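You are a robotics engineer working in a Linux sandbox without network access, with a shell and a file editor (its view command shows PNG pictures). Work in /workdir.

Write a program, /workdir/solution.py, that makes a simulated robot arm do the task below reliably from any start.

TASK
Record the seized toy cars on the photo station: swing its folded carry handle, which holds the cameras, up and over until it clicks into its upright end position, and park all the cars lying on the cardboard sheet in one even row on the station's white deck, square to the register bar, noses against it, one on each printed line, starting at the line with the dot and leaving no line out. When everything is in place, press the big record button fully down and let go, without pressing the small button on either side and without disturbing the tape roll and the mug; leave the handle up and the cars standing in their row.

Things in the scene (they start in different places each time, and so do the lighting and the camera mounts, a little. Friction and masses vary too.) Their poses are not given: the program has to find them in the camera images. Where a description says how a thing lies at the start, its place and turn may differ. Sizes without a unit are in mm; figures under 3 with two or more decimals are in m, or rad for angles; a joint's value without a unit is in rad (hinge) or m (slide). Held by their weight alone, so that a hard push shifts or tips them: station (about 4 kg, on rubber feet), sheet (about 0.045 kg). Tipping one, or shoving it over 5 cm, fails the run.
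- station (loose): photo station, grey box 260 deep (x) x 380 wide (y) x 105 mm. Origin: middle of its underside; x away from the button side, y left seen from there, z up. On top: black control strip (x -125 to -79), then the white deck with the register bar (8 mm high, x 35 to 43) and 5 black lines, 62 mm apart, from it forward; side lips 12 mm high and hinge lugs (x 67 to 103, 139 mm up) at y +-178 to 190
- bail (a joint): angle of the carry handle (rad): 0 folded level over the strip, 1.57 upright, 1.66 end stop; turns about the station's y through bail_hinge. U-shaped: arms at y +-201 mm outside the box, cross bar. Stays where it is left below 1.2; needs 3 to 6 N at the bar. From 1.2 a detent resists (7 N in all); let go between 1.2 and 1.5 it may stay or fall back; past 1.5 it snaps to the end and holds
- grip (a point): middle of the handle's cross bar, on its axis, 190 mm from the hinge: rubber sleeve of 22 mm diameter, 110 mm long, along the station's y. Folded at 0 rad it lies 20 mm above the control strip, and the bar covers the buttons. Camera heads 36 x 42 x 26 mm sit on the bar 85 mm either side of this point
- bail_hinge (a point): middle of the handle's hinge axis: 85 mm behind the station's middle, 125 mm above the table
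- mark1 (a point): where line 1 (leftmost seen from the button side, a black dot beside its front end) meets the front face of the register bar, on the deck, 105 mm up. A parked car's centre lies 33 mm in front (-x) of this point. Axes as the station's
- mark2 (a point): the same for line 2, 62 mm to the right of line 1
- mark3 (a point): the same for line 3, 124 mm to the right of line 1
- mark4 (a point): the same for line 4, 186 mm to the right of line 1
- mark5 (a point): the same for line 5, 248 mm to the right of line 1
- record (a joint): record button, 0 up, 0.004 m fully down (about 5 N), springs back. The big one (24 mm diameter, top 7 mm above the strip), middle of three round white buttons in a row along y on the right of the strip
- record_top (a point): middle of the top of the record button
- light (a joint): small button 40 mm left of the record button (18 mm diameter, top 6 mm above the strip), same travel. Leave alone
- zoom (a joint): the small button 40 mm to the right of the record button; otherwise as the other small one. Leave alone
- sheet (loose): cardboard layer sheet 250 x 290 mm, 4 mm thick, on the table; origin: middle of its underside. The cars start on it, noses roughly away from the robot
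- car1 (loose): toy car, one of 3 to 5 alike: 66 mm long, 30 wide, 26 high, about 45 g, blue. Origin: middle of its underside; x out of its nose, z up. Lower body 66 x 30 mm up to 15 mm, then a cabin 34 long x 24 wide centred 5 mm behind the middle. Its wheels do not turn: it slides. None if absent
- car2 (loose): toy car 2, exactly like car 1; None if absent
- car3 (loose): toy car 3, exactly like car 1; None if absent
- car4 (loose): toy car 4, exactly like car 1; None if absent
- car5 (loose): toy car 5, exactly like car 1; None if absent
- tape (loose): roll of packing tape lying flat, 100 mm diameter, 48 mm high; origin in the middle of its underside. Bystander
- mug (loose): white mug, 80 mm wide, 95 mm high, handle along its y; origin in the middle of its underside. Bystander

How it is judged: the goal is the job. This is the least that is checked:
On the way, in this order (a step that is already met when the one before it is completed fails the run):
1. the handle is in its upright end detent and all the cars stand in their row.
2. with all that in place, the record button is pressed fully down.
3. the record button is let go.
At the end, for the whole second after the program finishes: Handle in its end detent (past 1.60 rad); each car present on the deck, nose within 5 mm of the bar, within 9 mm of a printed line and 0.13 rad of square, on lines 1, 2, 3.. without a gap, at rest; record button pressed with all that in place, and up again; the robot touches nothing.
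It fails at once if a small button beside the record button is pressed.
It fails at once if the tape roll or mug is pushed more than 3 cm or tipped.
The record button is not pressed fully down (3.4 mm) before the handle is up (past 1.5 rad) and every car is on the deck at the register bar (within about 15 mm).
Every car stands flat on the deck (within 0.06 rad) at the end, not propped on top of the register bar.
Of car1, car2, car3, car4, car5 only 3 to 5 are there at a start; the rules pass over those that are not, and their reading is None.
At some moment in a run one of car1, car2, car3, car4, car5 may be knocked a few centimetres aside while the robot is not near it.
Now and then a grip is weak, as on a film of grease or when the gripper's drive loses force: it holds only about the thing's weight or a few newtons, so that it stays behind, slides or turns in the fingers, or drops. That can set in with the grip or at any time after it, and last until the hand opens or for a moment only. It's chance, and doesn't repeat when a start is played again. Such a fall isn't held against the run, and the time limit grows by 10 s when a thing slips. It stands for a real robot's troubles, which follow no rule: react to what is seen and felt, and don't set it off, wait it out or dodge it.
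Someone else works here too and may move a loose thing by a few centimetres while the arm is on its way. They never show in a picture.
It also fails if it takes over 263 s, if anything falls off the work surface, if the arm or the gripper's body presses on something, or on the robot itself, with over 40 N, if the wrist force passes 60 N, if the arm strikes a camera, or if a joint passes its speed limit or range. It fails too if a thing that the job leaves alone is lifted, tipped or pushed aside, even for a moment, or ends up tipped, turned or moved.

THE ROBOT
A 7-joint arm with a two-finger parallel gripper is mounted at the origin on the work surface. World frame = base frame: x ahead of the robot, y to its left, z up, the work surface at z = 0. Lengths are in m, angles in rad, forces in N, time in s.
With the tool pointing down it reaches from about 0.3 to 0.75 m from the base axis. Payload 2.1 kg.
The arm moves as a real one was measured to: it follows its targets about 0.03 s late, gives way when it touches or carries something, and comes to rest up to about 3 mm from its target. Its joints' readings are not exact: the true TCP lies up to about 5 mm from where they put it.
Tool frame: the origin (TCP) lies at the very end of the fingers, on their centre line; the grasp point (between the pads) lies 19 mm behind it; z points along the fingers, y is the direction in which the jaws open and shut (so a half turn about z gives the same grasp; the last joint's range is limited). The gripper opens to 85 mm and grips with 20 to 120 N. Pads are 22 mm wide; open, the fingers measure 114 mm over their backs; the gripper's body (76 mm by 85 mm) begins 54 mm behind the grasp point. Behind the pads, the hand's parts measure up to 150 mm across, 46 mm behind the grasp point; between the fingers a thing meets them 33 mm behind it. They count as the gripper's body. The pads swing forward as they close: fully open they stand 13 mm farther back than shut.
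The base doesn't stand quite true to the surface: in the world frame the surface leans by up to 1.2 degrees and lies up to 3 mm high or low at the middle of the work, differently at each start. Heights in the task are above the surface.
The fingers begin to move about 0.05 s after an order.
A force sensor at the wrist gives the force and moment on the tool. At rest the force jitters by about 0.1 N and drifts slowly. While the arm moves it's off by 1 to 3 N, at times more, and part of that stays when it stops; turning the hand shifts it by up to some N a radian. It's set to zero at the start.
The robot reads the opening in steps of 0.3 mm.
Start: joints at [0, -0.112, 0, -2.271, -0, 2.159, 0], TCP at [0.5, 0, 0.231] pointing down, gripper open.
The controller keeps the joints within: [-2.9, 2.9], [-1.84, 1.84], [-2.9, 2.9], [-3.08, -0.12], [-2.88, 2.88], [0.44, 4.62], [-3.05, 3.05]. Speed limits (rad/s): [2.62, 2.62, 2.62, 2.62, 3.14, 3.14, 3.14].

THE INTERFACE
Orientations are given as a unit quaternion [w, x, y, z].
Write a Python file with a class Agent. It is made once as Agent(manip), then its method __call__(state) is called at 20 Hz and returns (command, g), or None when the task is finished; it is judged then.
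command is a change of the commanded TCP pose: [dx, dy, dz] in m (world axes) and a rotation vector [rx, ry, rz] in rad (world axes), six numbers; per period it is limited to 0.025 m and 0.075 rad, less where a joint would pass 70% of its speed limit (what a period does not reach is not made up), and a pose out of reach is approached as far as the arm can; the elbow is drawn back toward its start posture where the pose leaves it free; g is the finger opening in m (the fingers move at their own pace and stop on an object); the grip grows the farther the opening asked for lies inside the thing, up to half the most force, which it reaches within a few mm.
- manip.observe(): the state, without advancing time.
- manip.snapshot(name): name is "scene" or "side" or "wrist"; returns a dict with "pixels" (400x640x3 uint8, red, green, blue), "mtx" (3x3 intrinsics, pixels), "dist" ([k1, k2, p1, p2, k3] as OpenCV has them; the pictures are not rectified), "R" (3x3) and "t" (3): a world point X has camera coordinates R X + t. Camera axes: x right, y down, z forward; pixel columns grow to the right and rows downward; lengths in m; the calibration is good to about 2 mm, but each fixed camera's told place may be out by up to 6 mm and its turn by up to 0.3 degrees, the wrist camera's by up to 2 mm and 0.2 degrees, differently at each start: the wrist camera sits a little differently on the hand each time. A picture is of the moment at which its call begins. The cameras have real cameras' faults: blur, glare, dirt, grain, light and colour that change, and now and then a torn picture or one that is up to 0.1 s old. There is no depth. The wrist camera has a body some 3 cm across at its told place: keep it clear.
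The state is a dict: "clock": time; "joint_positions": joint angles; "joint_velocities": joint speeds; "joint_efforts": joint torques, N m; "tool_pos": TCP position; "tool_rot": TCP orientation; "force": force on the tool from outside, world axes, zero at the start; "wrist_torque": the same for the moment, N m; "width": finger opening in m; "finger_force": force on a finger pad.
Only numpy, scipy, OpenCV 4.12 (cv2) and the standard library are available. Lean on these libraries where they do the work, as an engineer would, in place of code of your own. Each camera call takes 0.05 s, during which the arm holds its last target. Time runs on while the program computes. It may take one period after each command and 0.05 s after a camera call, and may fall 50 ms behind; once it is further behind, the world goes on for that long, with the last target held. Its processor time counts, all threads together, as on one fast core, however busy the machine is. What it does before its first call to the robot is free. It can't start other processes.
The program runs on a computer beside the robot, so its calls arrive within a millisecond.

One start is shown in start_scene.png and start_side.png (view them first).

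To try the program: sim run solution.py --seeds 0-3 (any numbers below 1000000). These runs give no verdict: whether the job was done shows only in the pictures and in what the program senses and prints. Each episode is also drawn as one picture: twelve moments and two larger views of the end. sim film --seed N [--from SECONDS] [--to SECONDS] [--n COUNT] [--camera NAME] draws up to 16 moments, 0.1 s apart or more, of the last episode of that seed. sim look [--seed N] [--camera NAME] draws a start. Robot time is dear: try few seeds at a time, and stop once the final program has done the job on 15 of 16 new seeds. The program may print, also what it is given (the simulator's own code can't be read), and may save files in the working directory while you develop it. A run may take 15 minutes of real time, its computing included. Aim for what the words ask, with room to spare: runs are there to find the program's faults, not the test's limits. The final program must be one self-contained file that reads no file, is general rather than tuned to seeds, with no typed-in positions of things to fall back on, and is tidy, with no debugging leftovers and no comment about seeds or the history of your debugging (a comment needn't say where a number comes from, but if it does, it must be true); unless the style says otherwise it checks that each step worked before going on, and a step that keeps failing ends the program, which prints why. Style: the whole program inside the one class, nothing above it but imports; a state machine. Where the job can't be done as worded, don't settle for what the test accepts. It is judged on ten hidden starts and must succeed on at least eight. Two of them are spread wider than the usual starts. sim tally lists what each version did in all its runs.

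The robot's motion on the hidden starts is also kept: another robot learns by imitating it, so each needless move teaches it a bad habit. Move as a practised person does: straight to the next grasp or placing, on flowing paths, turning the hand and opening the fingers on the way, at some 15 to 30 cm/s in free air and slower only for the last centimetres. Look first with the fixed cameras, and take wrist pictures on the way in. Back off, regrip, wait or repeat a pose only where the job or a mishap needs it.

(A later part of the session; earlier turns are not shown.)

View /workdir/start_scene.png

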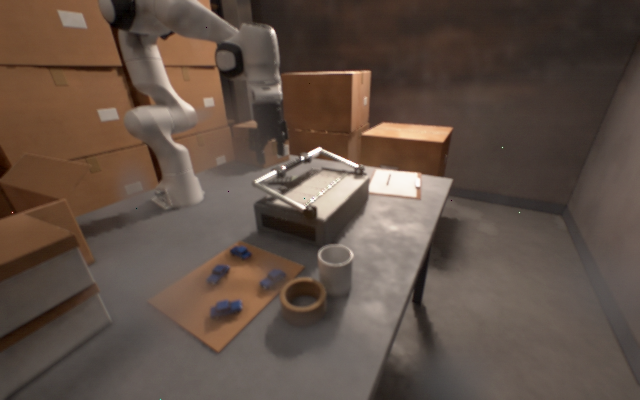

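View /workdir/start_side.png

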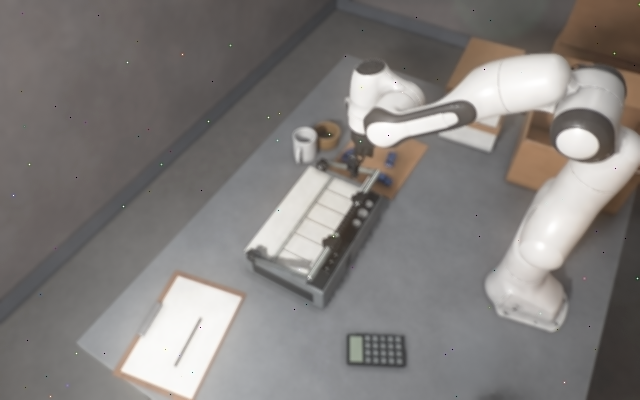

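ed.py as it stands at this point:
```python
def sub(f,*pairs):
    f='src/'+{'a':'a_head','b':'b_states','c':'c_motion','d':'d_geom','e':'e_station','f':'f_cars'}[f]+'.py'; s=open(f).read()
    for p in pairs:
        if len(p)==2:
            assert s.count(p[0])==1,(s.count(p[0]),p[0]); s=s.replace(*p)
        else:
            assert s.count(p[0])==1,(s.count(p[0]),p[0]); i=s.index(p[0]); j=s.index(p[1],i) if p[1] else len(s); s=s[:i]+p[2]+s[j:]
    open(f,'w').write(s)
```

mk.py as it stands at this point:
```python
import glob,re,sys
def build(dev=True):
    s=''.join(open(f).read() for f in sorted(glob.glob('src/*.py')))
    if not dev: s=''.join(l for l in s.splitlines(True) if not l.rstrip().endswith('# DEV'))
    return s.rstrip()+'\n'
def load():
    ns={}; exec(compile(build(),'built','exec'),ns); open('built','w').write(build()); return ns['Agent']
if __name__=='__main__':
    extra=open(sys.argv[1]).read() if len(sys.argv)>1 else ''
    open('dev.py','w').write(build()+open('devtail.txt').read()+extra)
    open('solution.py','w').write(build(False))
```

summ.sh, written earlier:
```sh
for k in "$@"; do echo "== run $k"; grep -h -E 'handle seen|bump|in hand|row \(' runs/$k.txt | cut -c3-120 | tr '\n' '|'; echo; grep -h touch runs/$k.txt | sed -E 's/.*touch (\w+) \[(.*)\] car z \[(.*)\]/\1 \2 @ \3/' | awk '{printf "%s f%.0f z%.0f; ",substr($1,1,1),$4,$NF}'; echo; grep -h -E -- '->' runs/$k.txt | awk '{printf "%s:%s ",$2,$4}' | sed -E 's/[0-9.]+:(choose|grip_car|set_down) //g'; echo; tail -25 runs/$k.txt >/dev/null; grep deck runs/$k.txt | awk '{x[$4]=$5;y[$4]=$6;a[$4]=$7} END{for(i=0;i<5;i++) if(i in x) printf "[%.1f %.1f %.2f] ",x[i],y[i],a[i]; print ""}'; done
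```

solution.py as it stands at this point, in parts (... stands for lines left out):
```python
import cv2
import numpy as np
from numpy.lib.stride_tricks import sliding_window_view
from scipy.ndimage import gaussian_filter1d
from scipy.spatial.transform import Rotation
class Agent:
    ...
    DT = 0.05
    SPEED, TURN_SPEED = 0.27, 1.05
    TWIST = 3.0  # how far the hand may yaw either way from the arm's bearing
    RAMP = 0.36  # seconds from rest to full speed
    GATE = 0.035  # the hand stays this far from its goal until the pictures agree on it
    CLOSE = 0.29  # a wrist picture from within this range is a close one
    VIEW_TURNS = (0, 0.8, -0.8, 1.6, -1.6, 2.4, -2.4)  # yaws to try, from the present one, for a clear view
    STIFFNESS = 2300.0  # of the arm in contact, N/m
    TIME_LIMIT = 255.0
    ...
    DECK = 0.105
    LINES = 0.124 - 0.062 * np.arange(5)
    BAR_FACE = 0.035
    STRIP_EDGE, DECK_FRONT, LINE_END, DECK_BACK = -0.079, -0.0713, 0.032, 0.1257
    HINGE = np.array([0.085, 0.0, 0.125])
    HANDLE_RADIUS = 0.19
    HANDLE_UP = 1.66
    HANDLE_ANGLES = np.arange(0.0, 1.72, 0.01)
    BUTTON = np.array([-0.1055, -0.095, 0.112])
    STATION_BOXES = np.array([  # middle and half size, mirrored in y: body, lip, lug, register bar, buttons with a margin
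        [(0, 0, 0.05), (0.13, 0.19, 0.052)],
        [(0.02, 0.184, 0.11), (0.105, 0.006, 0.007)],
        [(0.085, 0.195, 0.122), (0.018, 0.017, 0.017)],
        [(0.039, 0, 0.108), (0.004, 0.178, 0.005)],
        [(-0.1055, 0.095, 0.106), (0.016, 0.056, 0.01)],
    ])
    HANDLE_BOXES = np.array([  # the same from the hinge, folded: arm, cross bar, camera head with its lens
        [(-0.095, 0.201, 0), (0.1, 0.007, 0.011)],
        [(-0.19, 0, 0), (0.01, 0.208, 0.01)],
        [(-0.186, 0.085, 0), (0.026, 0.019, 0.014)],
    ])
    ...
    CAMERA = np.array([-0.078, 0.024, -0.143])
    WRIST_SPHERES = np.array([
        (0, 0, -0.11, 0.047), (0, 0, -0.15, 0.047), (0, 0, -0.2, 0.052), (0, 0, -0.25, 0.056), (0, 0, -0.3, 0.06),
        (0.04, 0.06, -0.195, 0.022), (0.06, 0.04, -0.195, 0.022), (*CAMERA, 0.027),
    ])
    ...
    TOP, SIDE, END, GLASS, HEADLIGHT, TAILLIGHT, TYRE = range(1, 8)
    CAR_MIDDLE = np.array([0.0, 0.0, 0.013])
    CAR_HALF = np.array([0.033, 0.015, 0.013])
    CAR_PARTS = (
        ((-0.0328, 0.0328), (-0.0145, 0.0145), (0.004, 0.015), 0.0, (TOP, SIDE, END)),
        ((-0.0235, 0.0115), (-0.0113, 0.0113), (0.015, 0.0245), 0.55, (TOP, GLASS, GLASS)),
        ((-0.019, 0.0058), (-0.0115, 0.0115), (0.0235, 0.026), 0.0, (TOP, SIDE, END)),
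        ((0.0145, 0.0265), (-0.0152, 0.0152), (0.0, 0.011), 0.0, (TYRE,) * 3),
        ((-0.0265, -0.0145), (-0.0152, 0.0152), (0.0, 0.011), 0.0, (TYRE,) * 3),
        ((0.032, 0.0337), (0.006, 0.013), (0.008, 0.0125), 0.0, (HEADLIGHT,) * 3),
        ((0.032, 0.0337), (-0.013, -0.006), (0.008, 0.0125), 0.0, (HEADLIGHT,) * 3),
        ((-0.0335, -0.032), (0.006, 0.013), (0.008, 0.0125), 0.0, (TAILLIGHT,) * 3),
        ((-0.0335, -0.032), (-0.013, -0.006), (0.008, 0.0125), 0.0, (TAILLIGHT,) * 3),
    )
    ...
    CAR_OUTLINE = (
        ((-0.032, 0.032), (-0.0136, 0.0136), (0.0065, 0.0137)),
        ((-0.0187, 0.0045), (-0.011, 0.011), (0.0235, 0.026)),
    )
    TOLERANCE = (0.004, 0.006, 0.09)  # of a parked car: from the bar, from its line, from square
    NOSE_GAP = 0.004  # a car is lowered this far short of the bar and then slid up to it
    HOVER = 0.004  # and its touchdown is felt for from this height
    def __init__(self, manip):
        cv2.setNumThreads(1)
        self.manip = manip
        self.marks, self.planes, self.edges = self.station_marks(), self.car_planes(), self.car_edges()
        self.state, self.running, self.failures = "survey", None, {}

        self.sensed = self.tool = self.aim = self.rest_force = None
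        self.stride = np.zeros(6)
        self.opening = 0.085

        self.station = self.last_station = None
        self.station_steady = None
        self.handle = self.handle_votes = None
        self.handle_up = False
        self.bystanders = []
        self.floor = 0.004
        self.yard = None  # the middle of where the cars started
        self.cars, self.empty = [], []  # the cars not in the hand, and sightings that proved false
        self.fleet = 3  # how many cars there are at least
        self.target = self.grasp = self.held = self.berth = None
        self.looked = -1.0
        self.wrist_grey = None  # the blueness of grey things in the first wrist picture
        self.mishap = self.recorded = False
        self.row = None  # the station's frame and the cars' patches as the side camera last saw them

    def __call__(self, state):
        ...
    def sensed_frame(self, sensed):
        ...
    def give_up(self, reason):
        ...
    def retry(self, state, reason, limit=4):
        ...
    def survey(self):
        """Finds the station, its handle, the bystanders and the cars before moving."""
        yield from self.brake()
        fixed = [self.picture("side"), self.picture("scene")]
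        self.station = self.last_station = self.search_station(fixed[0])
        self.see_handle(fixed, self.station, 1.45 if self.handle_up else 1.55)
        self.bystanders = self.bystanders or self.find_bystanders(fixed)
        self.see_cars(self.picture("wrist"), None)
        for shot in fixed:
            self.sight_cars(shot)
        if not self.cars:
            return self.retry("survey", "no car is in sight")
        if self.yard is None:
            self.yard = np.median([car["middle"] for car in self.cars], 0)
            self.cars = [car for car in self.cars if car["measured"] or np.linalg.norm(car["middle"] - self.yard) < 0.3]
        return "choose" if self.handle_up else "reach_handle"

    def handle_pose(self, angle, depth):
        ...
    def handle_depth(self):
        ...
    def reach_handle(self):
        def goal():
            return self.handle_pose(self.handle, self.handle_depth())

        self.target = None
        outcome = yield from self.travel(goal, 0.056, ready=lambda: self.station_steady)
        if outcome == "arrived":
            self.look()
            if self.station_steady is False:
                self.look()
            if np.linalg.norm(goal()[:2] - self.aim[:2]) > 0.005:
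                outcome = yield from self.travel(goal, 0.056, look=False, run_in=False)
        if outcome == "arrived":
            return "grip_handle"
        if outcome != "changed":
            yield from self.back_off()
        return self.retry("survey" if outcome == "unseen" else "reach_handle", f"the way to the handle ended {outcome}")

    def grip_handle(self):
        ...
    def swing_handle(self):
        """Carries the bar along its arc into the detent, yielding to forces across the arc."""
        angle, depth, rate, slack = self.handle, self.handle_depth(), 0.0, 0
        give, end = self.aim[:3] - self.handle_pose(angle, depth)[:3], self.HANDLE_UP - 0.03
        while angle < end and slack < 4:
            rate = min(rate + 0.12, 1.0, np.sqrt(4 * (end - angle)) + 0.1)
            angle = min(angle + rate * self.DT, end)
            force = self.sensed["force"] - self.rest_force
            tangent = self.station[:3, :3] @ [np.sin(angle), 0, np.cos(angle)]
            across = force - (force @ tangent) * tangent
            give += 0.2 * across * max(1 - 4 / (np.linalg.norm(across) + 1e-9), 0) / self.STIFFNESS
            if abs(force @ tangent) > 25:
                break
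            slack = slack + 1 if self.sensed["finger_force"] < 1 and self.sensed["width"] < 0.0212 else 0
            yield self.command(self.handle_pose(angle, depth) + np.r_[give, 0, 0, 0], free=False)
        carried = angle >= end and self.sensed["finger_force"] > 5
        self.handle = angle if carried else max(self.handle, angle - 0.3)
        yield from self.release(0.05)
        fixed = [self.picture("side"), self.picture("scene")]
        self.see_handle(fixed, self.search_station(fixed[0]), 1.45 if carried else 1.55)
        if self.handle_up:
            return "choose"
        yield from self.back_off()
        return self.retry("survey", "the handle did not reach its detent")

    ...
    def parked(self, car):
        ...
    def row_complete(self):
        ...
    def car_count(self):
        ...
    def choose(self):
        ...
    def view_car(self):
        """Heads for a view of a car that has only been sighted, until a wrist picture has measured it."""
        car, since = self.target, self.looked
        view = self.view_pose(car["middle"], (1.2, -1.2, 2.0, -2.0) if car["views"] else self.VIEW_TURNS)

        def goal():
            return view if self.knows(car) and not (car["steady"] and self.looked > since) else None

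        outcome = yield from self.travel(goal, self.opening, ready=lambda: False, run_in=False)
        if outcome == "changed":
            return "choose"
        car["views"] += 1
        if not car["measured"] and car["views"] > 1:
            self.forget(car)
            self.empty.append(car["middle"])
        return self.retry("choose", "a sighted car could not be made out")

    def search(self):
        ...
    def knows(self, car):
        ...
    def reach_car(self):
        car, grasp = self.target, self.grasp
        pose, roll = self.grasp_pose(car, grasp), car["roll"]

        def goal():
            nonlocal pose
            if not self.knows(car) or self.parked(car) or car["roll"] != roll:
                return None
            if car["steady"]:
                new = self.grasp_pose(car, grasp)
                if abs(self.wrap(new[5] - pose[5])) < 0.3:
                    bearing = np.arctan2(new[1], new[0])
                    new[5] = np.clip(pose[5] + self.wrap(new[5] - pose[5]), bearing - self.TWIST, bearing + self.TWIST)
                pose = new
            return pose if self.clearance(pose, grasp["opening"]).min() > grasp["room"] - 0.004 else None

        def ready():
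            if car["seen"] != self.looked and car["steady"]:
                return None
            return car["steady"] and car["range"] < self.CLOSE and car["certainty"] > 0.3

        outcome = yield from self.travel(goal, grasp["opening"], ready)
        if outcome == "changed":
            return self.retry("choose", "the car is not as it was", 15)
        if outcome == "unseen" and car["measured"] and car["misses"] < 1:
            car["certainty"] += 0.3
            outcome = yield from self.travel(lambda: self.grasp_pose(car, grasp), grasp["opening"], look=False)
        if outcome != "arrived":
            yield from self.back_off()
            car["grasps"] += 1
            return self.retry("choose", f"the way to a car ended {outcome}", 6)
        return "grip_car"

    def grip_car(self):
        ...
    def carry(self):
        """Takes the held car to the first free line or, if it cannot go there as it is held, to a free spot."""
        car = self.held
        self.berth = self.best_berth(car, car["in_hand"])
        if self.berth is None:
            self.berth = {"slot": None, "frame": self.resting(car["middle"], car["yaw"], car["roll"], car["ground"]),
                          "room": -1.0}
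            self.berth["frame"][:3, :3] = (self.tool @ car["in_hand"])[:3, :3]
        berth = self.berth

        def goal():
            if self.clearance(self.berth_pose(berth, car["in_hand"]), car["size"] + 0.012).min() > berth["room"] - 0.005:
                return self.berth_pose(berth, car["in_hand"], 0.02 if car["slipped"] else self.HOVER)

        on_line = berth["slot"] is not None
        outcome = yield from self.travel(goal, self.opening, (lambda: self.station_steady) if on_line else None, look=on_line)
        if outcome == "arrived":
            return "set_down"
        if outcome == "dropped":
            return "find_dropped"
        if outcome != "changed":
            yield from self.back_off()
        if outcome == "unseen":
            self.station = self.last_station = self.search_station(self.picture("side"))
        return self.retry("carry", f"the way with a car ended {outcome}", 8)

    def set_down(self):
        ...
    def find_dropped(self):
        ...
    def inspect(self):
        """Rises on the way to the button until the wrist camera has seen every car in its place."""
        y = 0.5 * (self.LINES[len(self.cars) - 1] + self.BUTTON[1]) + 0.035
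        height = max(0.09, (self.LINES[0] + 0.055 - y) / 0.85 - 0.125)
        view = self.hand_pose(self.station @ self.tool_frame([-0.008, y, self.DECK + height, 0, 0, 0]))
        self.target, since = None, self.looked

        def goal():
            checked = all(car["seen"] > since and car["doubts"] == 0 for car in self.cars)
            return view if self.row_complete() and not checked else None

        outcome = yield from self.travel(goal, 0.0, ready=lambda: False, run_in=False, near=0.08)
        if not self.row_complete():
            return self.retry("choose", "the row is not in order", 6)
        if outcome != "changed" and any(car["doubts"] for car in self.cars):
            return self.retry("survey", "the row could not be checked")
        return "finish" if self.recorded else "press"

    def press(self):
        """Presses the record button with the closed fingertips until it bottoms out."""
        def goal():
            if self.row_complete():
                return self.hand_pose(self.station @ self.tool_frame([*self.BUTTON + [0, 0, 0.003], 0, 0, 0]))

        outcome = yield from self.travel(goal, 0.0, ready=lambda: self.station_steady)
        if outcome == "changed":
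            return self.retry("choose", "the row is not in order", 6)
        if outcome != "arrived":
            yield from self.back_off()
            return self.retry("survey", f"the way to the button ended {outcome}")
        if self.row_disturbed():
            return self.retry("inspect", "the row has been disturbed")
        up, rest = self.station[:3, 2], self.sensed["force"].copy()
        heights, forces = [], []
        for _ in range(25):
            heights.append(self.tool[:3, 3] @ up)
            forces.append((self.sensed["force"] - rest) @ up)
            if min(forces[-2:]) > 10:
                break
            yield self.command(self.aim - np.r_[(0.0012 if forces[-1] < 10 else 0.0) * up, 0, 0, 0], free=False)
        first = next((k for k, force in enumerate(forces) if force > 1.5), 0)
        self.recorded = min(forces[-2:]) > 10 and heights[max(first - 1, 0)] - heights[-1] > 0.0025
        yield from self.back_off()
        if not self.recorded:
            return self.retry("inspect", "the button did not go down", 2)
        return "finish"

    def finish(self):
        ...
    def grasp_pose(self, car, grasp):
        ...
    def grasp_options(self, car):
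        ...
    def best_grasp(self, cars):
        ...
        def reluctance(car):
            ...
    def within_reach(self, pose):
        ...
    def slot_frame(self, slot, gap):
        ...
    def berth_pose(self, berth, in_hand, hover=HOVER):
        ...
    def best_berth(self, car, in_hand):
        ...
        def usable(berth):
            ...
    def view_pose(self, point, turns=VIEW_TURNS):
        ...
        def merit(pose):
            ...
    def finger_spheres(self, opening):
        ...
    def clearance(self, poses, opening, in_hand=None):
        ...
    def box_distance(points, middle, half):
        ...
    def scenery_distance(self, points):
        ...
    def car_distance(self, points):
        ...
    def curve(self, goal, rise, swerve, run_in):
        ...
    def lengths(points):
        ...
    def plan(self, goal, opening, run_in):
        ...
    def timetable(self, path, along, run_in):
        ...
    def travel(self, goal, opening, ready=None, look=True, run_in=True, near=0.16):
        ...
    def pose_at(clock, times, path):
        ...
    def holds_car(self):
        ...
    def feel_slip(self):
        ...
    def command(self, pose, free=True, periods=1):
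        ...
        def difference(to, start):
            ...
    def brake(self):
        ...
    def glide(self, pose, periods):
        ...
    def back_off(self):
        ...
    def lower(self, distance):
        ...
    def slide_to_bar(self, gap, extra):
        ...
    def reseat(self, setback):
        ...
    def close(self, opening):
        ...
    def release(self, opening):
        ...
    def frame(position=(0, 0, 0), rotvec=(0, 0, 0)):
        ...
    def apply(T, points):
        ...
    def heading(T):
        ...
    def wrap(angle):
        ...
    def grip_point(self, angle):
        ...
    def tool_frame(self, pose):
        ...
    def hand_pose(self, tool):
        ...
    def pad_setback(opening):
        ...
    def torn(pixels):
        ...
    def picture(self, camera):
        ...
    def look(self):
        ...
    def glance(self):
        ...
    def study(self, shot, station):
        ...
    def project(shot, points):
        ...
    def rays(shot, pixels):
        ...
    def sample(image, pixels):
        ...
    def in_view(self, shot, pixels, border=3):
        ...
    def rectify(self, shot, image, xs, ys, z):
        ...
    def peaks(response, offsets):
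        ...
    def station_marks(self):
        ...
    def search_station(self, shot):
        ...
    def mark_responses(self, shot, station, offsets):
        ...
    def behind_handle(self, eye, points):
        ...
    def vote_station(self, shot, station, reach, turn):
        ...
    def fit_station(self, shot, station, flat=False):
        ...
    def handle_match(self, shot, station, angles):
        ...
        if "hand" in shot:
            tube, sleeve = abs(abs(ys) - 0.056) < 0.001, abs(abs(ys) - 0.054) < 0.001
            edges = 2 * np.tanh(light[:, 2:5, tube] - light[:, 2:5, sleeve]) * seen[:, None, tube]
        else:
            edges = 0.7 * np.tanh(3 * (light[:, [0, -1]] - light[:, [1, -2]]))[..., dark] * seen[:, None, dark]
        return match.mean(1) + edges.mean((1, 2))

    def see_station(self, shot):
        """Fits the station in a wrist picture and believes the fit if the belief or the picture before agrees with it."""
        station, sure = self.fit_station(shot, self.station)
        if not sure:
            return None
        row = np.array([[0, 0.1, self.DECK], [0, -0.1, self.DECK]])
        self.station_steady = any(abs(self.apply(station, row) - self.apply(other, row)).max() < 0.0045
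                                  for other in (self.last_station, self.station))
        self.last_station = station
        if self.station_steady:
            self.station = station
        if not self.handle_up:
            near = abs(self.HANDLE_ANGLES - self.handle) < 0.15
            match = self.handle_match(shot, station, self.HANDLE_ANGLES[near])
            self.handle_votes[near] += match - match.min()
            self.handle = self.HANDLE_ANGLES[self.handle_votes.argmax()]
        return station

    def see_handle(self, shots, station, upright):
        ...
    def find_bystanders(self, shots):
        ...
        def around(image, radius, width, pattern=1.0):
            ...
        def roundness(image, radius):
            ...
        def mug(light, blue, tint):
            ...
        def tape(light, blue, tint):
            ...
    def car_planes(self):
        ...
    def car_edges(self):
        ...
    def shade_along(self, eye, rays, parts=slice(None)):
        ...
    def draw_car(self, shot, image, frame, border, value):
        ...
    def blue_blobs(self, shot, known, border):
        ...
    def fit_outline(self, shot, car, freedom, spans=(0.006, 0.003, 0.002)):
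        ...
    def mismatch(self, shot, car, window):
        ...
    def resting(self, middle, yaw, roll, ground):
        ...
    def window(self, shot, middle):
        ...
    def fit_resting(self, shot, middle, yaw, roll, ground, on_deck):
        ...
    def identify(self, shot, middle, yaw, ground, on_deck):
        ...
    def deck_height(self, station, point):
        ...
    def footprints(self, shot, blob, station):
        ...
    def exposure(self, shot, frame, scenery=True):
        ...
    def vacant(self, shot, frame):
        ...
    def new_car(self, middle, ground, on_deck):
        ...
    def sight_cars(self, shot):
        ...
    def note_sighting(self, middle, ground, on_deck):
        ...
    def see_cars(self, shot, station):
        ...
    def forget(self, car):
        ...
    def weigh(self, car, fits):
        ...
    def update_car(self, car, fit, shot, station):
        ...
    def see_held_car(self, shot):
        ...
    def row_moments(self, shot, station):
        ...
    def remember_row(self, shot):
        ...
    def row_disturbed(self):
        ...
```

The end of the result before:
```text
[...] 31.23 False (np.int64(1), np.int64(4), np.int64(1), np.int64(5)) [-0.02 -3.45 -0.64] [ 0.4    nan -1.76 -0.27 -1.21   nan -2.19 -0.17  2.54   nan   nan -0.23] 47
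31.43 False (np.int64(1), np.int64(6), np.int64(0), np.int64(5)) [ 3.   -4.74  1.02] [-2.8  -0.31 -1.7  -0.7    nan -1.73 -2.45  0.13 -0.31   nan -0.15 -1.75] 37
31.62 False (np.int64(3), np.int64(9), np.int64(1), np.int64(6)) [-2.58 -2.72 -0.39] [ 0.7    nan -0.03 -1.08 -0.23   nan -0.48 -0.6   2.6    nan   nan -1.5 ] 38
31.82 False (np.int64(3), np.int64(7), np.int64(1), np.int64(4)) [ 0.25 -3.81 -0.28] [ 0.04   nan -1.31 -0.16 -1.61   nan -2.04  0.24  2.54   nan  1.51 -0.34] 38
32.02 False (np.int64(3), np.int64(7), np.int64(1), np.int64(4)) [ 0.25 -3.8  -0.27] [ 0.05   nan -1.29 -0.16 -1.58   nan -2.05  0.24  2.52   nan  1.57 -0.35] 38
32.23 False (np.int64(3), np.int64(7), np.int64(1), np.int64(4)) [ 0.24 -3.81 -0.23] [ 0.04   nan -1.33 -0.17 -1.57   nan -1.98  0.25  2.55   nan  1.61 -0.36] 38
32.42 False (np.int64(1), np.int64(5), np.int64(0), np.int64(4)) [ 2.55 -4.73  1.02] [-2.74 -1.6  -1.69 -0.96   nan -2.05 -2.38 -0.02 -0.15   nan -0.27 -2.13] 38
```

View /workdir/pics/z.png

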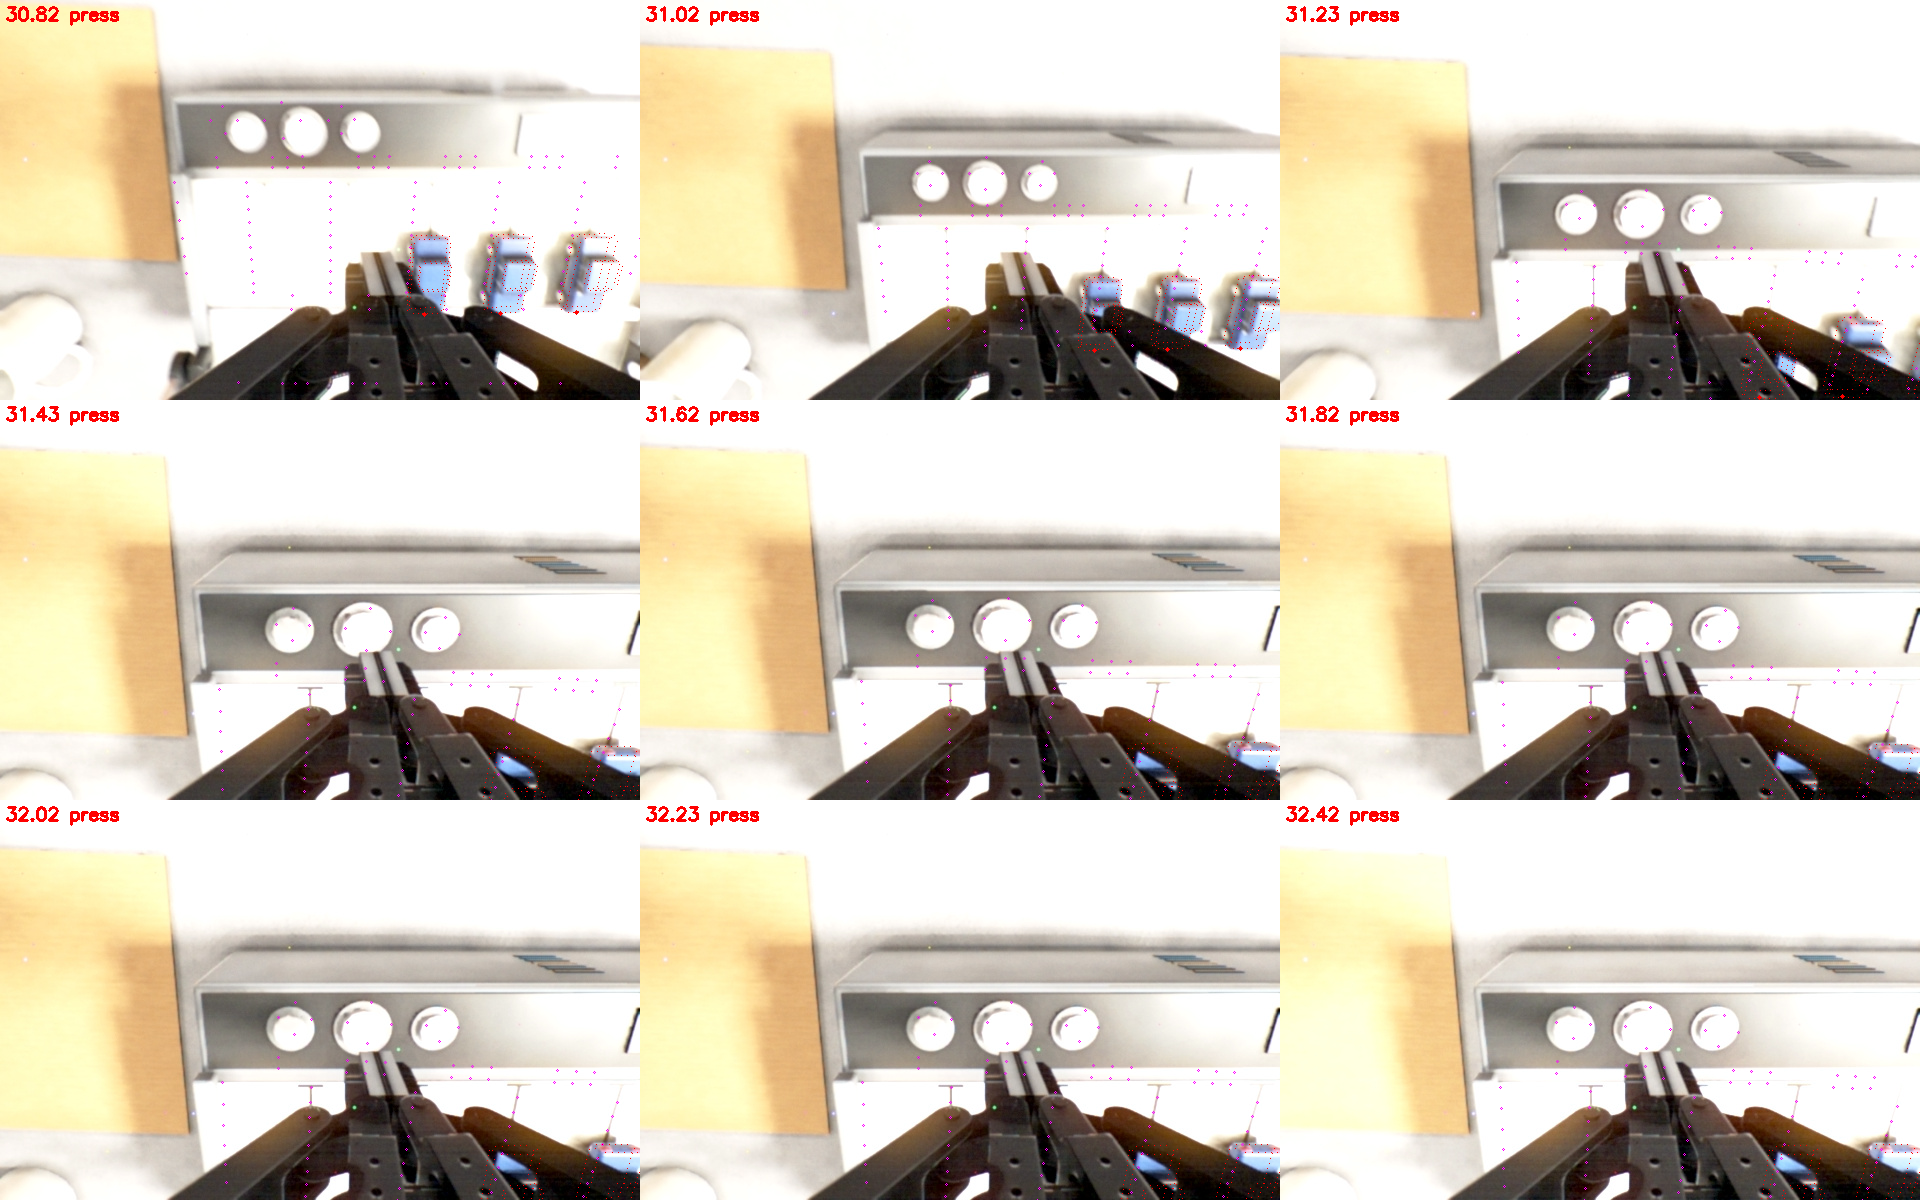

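```bash
cd /workdir && sed '/-> inspect/,$d' runs/25.txt | grep -v -E 'slide|in hand|press \[|swing 0|swing 1|plan' | cut -c1-150; python3 viz.py 25 1.5 2.3 7.3 10.4 10.8 19 27 29.6 30.3
```

View /workdir/pics/z.png

```text
1 0.00 handle seen at 0.090 2.141
1 0.00 station [0.602 0.196 0.   ] 0.044 (([ 0.748 -0.216] 0.050 0.095) ([ 0.792 -0.348] 0.052 0.048)) ([ 0.461 -0.316  0.017] [ 0.487 -0.228  0.017] 
1 0.00 -> reach_handle
2 1.02 look None (( [ 462.2 -314.7   17. ] -3.057 0 0.893 1.098 S None) ( [ 487.6 -227.6   17. ] -0.440 0 0.955 0.854 S None)) 3
2 1.57 look ([607.1 192.   -0.9] 0.033 False 0.100) () 3
2 1.77 look ([606.5 192.2  -1. ] 0.032 True 0.100) () 3
2 1.98 look ([606.8 191.6  -2.2] 0.038 True 0.100) () 3
2 2.17 look ([605.7 191.9  -1.1] 0.040 True 0.100) () 3
2 2.77 look ([606.  192.2  -1.2] 0.034 True 0.100) () 3
1 2.77 -> grip_handle
1 3.17 -> swing_handle
1 5.17 handle seen at 1.640 1.487
1 5.17 -> choose
1 5.17 -> reach_car
2 5.83 look ([606.1 192.6  -3.8] 0.043 True 1.660) () 3
2 7.08 look None (( [ 459.6 -314.2   17. ] -3.034 0 1.000 1.098 S None) ( [ 485.7 -228.    17. ] -0.447 0 1.000 0.854 S None) (T [ 604.6 -165.    17. 
2 7.53 look None (( [ 457.4 -318.4   17. ] -3.023 0 0.966 1.098 S None) ( [ 484.3 -229.3   17. ] -0.454 0 0.964 0.854 S None) (T [ 603.  -163.1   21.7
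2 7.72 look None (( [ 456.4 -318.9   17. ] -3.016 0 0.966 1.098 S None) ( [ 484.7 -227.    20.2] -0.461 0 1.000 0.854 S None) (T [ 602.6 -163.    21.7
2 7.92 look None (( [ 454.8 -321.3   17. ] -2.988 0 1.000 1.098 S None) ( [ 484.3 -227.4   19.9] -0.478 0 0.963 0.854 S None) (T [ 602.3 -163.    21.6
1 8.43 -> grip_car
1 8.68 grip 28.025 61.018 [ 0.339 -0.509  0.175] q7 0.948 err [ 0.844  0.638  1.78  -0.482 -1.955  1.646] ground 8.622
1 8.68 -> carry
2 9.22 look None (( [ 457.2 -313.6   17. ] -3.010 0 0.931 1.098 S None) ( [ 484.8 -227.    18.9] -0.453 0 1.000 0.854 S None)) 2
2 10.38 look None () 2
2 10.78 look ([607.  192.4  -1.2] 0.016 True 1.660) () 2
2 10.97 look ([607.  192.9  -2.1] 0.017 True 1.660) () 2
2 11.18 look ([607.8 192.9  -2.3] 0.036 True 1.660) () 2
1 11.68 -> set_down
1 11.82 touch True [0.53  0.121 3.247] car z [ -1.4 123.4 107.8]
1 12.18 -> choose
1 12.18 -> reach_car
2 12.72 deck 0 0.263 0.232 0.009 range 0.221 share 0.953
2 12.72 look ([606.1 192.6  -3. ] 0.038 True 1.660) () 3
2 14.18 look None (( [ 459.5 -316.3   17. ] -2.989 0 0.963 1.098 S None) (T [ 485.4 -227.5   19.1] -0.412 0 0.893 1.482 S None)) 3
2 14.57 look None (( [ 459.5 -316.7   17.1] -3.027 0 0.929 1.098 S None) (T [ 484.6 -227.9   21.1] -0.405 0 0.978 1.482 S None)) 3
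2 14.82 look None (( [ 458.  -314.8   21.6] -3.034 0 0.964 1.098 S None) (T [ 485.2 -228.6   19.4] -0.409 0 0.953 1.482 S None)) 3
2 15.03 look None (( [ 457.9 -315.7   20.8] -3.053 0 1.000 1.098 S None) (T [ 484.7 -228.7   20. ] -0.423 0 1.000 1.482 S None)) 3
1 15.57 -> grip_car
1 15.82 grip 28.320 59.807 [ 0.123 -0.036 -0.112] q7 -0.138 err [ 0.859  0.418  1.668  0.328 -2.207  1.628] ground 6.993
1 15.82 -> carry
2 16.38 look None (( [ 458.7 -316.    19. ] -3.026 0 0.929 1.098 S None)) 2
2 17.62 look None () 2
2 18.02 look None () 2
2 18.23 deck 0 -4.793 -3.063 0.007 range 0.258 share 0.786
2 18.23 look ([608.  192.5  -1.7] 0.015 True 1.660) () 2
2 18.43 look ([607.9 192.3  -2.1] 0.033 True 1.660) () 2
1 18.93 -> set_down
1 19.23 touch True [-0.8  0.3  6.6] car z [ -1.5  61.6 104.1]
1 19.62 -> choose
1 19.62 -> reach_car
2 20.23 deck 0 2.510 -1.385 0.006 range 0.240 share 0.821
2 20.23 deck 1 4.760 0.043 0.014 range 0.227 share 0.930
2 20.23 look ([604.8 192.   -2.4] 0.045 True 1.660) () 3
2 22.27 look None ((T [ 459.6 -314.6   18.5] -3.011 0 0.929 2.198 S None)) 3
2 22.82 look None ((T [ 456.4 -315.8   17.6] -3.058 0 1.000 2.198 S None)) 3
2 23.02 look None ((T [ 456.4 -315.4   19.3] -3.059 0 0.977 2.198 S None)) 3
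2 23.23 look None ((T [ 456.6 -314.8   21.8] -3.047 0 0.977 2.198 S None)) 3
1 23.82 -> grip_car
1 24.07 grip 28.025 61.204 [-0.144 -0.826  0.285] q7 2.426 err [ 1.769  0.025  1.496 -0.834 -0.339  1.83 ] ground 8.769
1 24.07 -> carry
2 24.68 look None () 2
2 26.62 look None () 2
2 27.23 look ([611.9 188.3  -0.6] -0.031 False 1.660) () 2
2 27.43 look None () 2
2 27.62 look ([607.7 191.9  -2. ] 0.019 False 1.660) () 2
2 27.82 deck 0 -0.634 -0.764 0.048 range 0.249 share 0.773
2 27.82 look ([607.3 192.   -2.1] 0.034 True 1.660) () 2
1 28.43 -> set_down
1 28.73 touch True [-0.7 -1.   5.1] car z [ -1.3  -0.6 105.1]
1 29.07 -> choose
```

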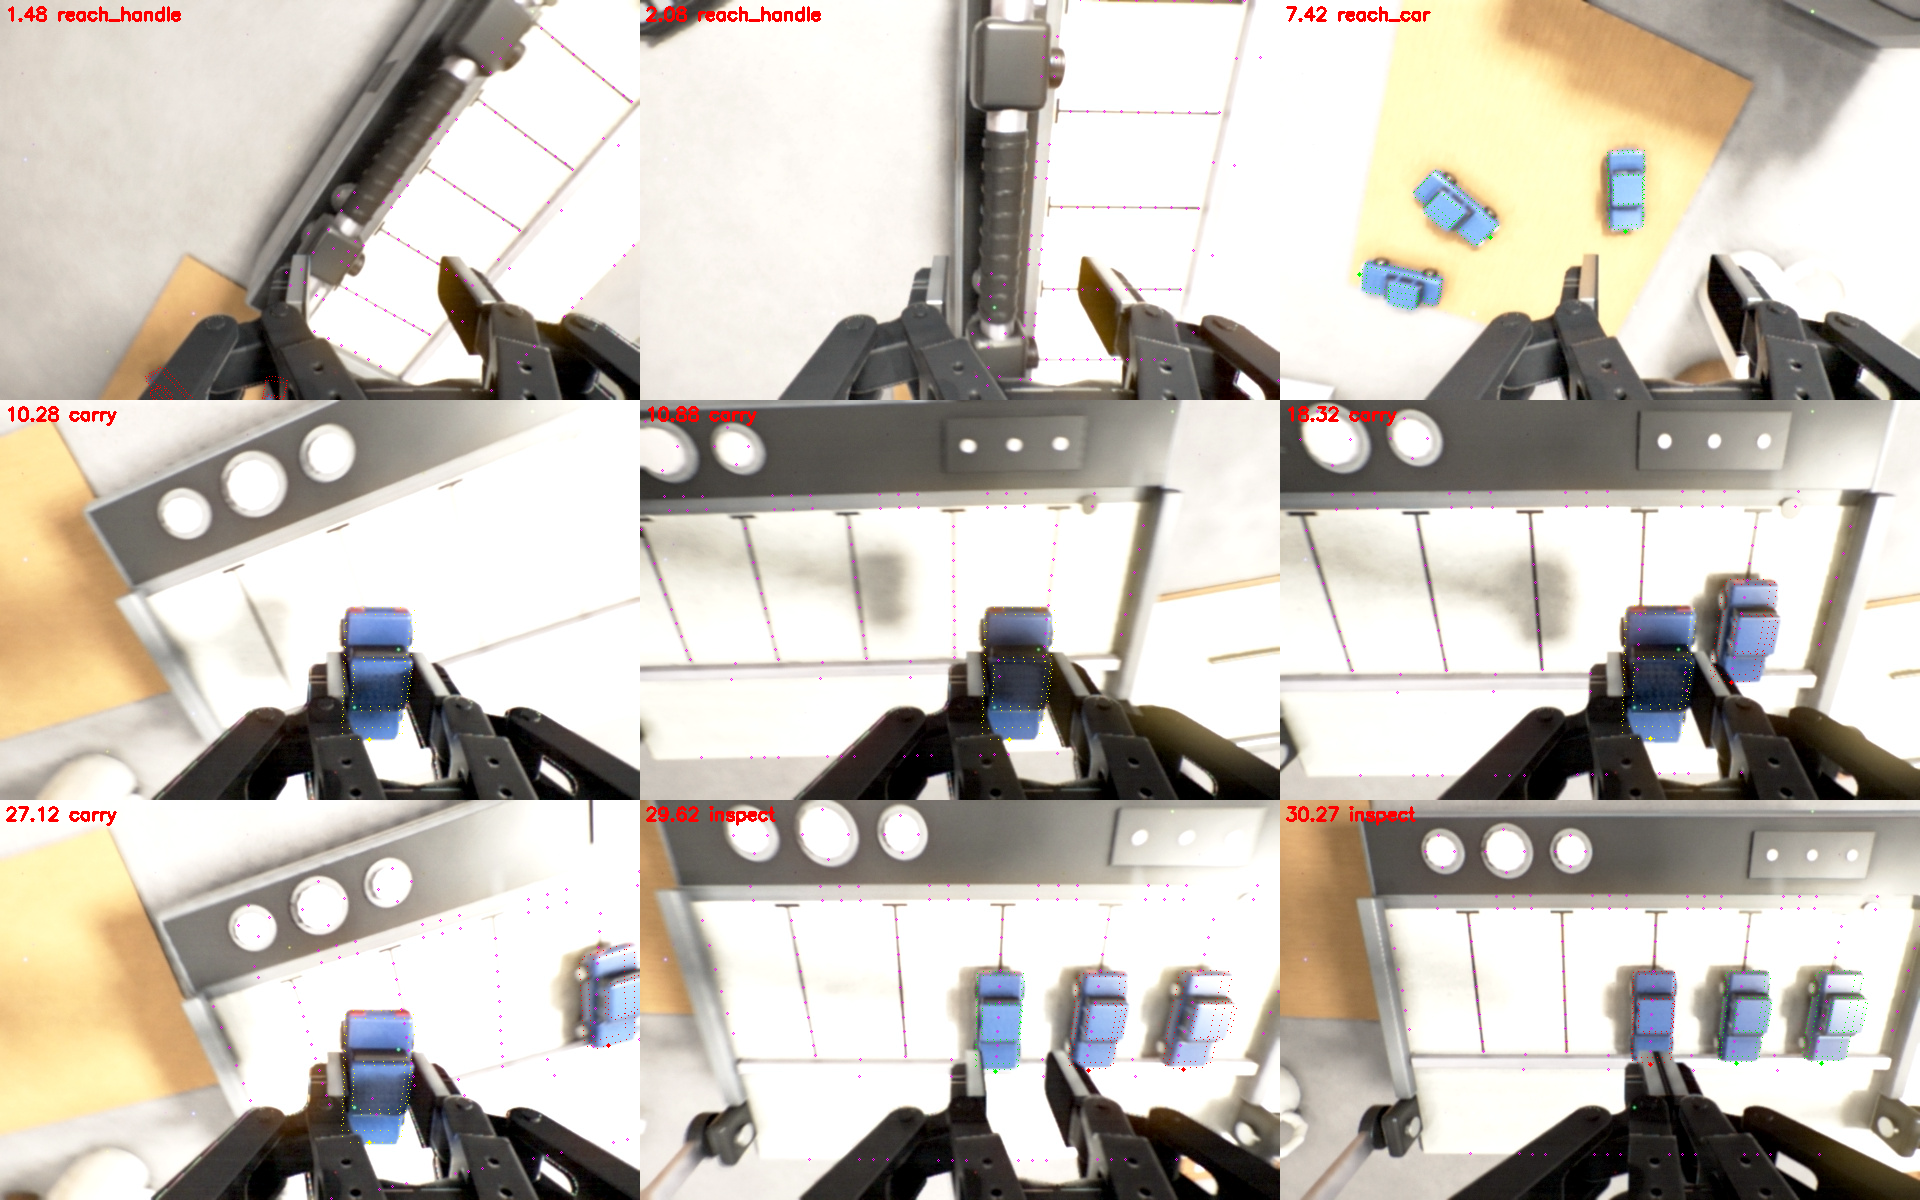

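```bash
cd /workdir && python3 - <<'E'
from ed import sub
sub('b',('''        """Presses the record button with the closed fingertips until it bottoms out."""
''','''        if outcome == "changed":
            return self.retry("choose", "the row is not in order", 6)
        if outcome != "arrived":''','''        """Presses the record button with the closed fingertips until it bottoms out, if nothing has moved since the inspection."""
        inspected = self.station

        def goal():
            if self.row_complete() and self.station_shift(inspected, self.station) < 0.012:
                return self.hand_pose(self.station @ self.tool_frame([*self.BUTTON + [0, 0, 0.005], 0, 0, 0]))

        outcome = yield from self.travel(goal, 0.0)
'''),
('''        if outcome == "changed":
            return self.retry("choose", "the row is not in order", 6)
        if outcome != "arrived":''','''        if outcome == "changed":
            return self.retry("choose", "the row or the station has moved", 6)
        if outcome != "arrived":'''),
("self.tool_frame([-0.008, y,","self.tool_frame([0, y,"),
("        self.station = self.last_station = None\n","        self.station = self.last_station = self.side_station = None  # believed, last fitted, last seen from the side\n"),
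("self.station = self.last_station = self.search_station(fixed[0])","self.station = self.last_station = self.side_station = self.search_station(fixed[0])"),
('''        self.see_handle(fixed, self.search_station(fixed[0]), 1.45 if carried else 1.55)
''','''        self.side_station = self.search_station(fixed[0])
        self.see_handle(fixed, self.side_station, 1.45 if carried else 1.55)
'''),
('''ready=lambda: self.station_steady)
        if outcome == "arrived":
            self.look()
''','''ready=lambda: self.station_steady)
        if outcome == "unseen" and self.station_unmoved():
            outcome = yield from self.travel(goal, 0.056, look=False)
        if outcome == "arrived":
            self.look()
'''),
('''look=on_line)
''','''look=on_line)
        if outcome == "unseen" and self.station_unmoved():
            outcome = yield from self.travel(goal, self.opening, look=False)
'''),
('''            self.station = self.last_station = self.search_station(self.picture("side"))
''','''            self.station = self.last_station = self.side_station = self.search_station(self.picture("side"))
'''))
sub('e',('''        row = np.array([[0, 0.1, self.DECK]''','''        self.last_station = station
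''','''        self.station_steady = min(self.station_shift(station, other) for other in (self.last_station, self.station)) < 0.0045
'''),
("    def see_station(",'''    def station_shift(self, first, second):
        """How far apart two frames of the station put the ends of the row."""
        row = np.array([[0, 0.1, self.DECK], [0, -0.1, self.DECK]])
        return abs(self.apply(first, row) - self.apply(second, row)).max()

    def station_unmoved(self):
        """Whether the side camera finds the station where it last saw it."""
        station, sure = self.fit_station(self.picture("side"), self.side_station, flat=True)
        return sure and self.station_shift(station, self.side_station) < 0.005

    def see_station('''))
E
cat > inj4.txt <<'E'

    _see_station = see_station
    def see_station(self, shot):
        if self.state == 'reach_handle' or (self.state == 'carry' and sum(c['slot'] is not None for c in self.cars) == 1): return None
        return self._see_station(shot)
E
python3 mk.py inj4.txt; sed -n '/def press/,/def finish/p' solution.py; sim run dev.py --seeds 120 | grep -v drawn; bash summ.sh 26 | cut -c1-600 | tail -3;  sed -n '/-> inspect/,$p' runs/26.txt | grep -v -E 'slide|in hand' | cut -c1-120
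```

```text
    def press(self):
        """Presses the record button with the closed fingertips until it bottoms out, if nothing has moved since the inspection."""
        inspected = self.station

        def goal():
            if self.row_complete() and self.station_shift(inspected, self.station) < 0.012:
                return self.hand_pose(self.station @ self.tool_frame([*self.BUTTON + [0, 0, 0.005], 0, 0, 0]))

        outcome = yield from self.travel(goal, 0.0)
        if outcome == "changed":
            return self.retry("choose", "the row or the station has moved", 6)
        if outcome != "arrived":
            yield from self.back_off()
            return self.retry("survey", f"the way to the button ended {outcome}")
        if self.row_disturbed():
            return self.retry("inspect", "the row has been disturbed")
        up, rest = self.station[:3, 2], self.sensed["force"].copy()
        heights, forces = [], []
        for _ in range(25):
            heights.append(self.tool[:3, 3] @ up)
            forces.append((self.sensed["force"] - rest) @ up)
            if min(forces[-2:]) > 10:
                break
            yield self.command(self.aim - np.r_[(0.0012 if forces[-1] < 10 else 0.0) * up, 0, 0, 0], free=False)
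        first = next((k for k, force in enumerate(forces) if force > 1.5), 0)
        self.recorded = min(forces[-2:]) > 10 and heights[max(first - 1, 0)] - heights[-1] > 0.0025
        yield from self.back_off()
        if not self.recorded:
            return self.retry("inspect", "the button did not go down", 2)
        return "finish"

    def finish(self):
seed 120: ran (37.2 s, 0.25 s of it while the program computed)
  peaks (forces smoothed over 0.04 s; joint_speed as a share of its limit): {'wrist_N': 13.38, 'joint_speed': 0.55}
  printed:
    Done at 35.9 s: handle up, 3 cars in their row, record pressed.
    run 26
1 run
T f3 z108; T f7 z105; T f12 z105; 
0.00:reach_handle 4.40:grip_handle 4.80:swing_handle 6.80:reach_car 10.40:carry 13.95:reach_car 17.55:carry 22.90:reach_car 27.35:carry 32.15:inspect 33.00:press 35.70:finish 35.85:None 
[-1.1 -2.9 -0.00] [1.7 0.8 0.01] [-0.4 -1.3 0.00] 
1 32.15 -> inspect
1 32.15 plan (0 0) slack 10.173 len 0.138 rooms [ 3.5 42.6] goal [ 0.608  0.18   0.203 -0.002 -0.     0.021]
2 32.80 deck 0 -1.095 -2.935 -0.002 range 0.265 share 0.786
2 32.80 deck 2 -0.134 -1.212 -0.015 range 0.224 share 0.950
2 32.80 look ([606.7 192.5  -1.4] 0.035 True 1.660) () 3
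2 33.00 deck 1 1.664 0.818 0.008 range 0.280 share 0.973
2 33.00 deck 2 -0.371 -1.276 0.001 range 0.262 share 0.950
2 33.00 look ([607.3 192.3  -1.7] 0.035 True 1.660) () 3
1 33.00 -> press
1 33.00 plan (0 0) slack 4.117 len 0.234 rooms [52.9 -0.5] goal [ 0.505  0.094  0.115 -0.002 -0.001  0.035]
2 33.55 look None () 3
2 33.75 look None () 3
2 33.95 look None () 3
1 34.50 row 0 (-0.100 -0.000 -0.800 0.100 -0.100)
1 34.50 row 1 (0.100 0.100 -0.800 -0.100 -0.000)
1 34.50 row 2 (0.500 -0.200 -1.700 -0.500 0.100)
2 34.50 press [-105.2  -94.8  117.2] 0.000
2 34.60 press [-105.3  -94.7  117.2] 0.153
2 34.65 press [-105.4  -94.8  116.9] 0.424
2 34.70 press [-105.6  -94.8  115.9] 0.289
2 34.75 press [-105.7  -94.8  114.4] 0.031
2 34.80 press [-105.6  -94.8  112.8] 1.678
2 34.85 press [-105.7  -94.8  111.5] 2.503
2 34.90 press [-105.7  -94.8  110.8] 3.398
2 34.95 press [-105.7  -94.8  110.4] 4.233
2 35.00 press [-105.7  -94.9  109.9] 4.663
2 35.05 press [-105.7  -94.8  109.1] 12.193
2 35.10 press [-105.7  -94.9  109.2] 9.222
2 35.15 press [-105.8  -94.9  109.2] 10.422
2 35.20 press [-105.8  -94.9  109.2] 10.421
1 35.70 -> finish
1 35.85 row 0 (-0.000 -0.000 -0.000 -0.000 0.000)
1 35.85 row 1 (0.100 0.000 0.000 0.000 -0.000)
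1 35.85 row 2 (-0.000 0.100 0.400 0.000 -0.000)
1 35.85 -> None
```

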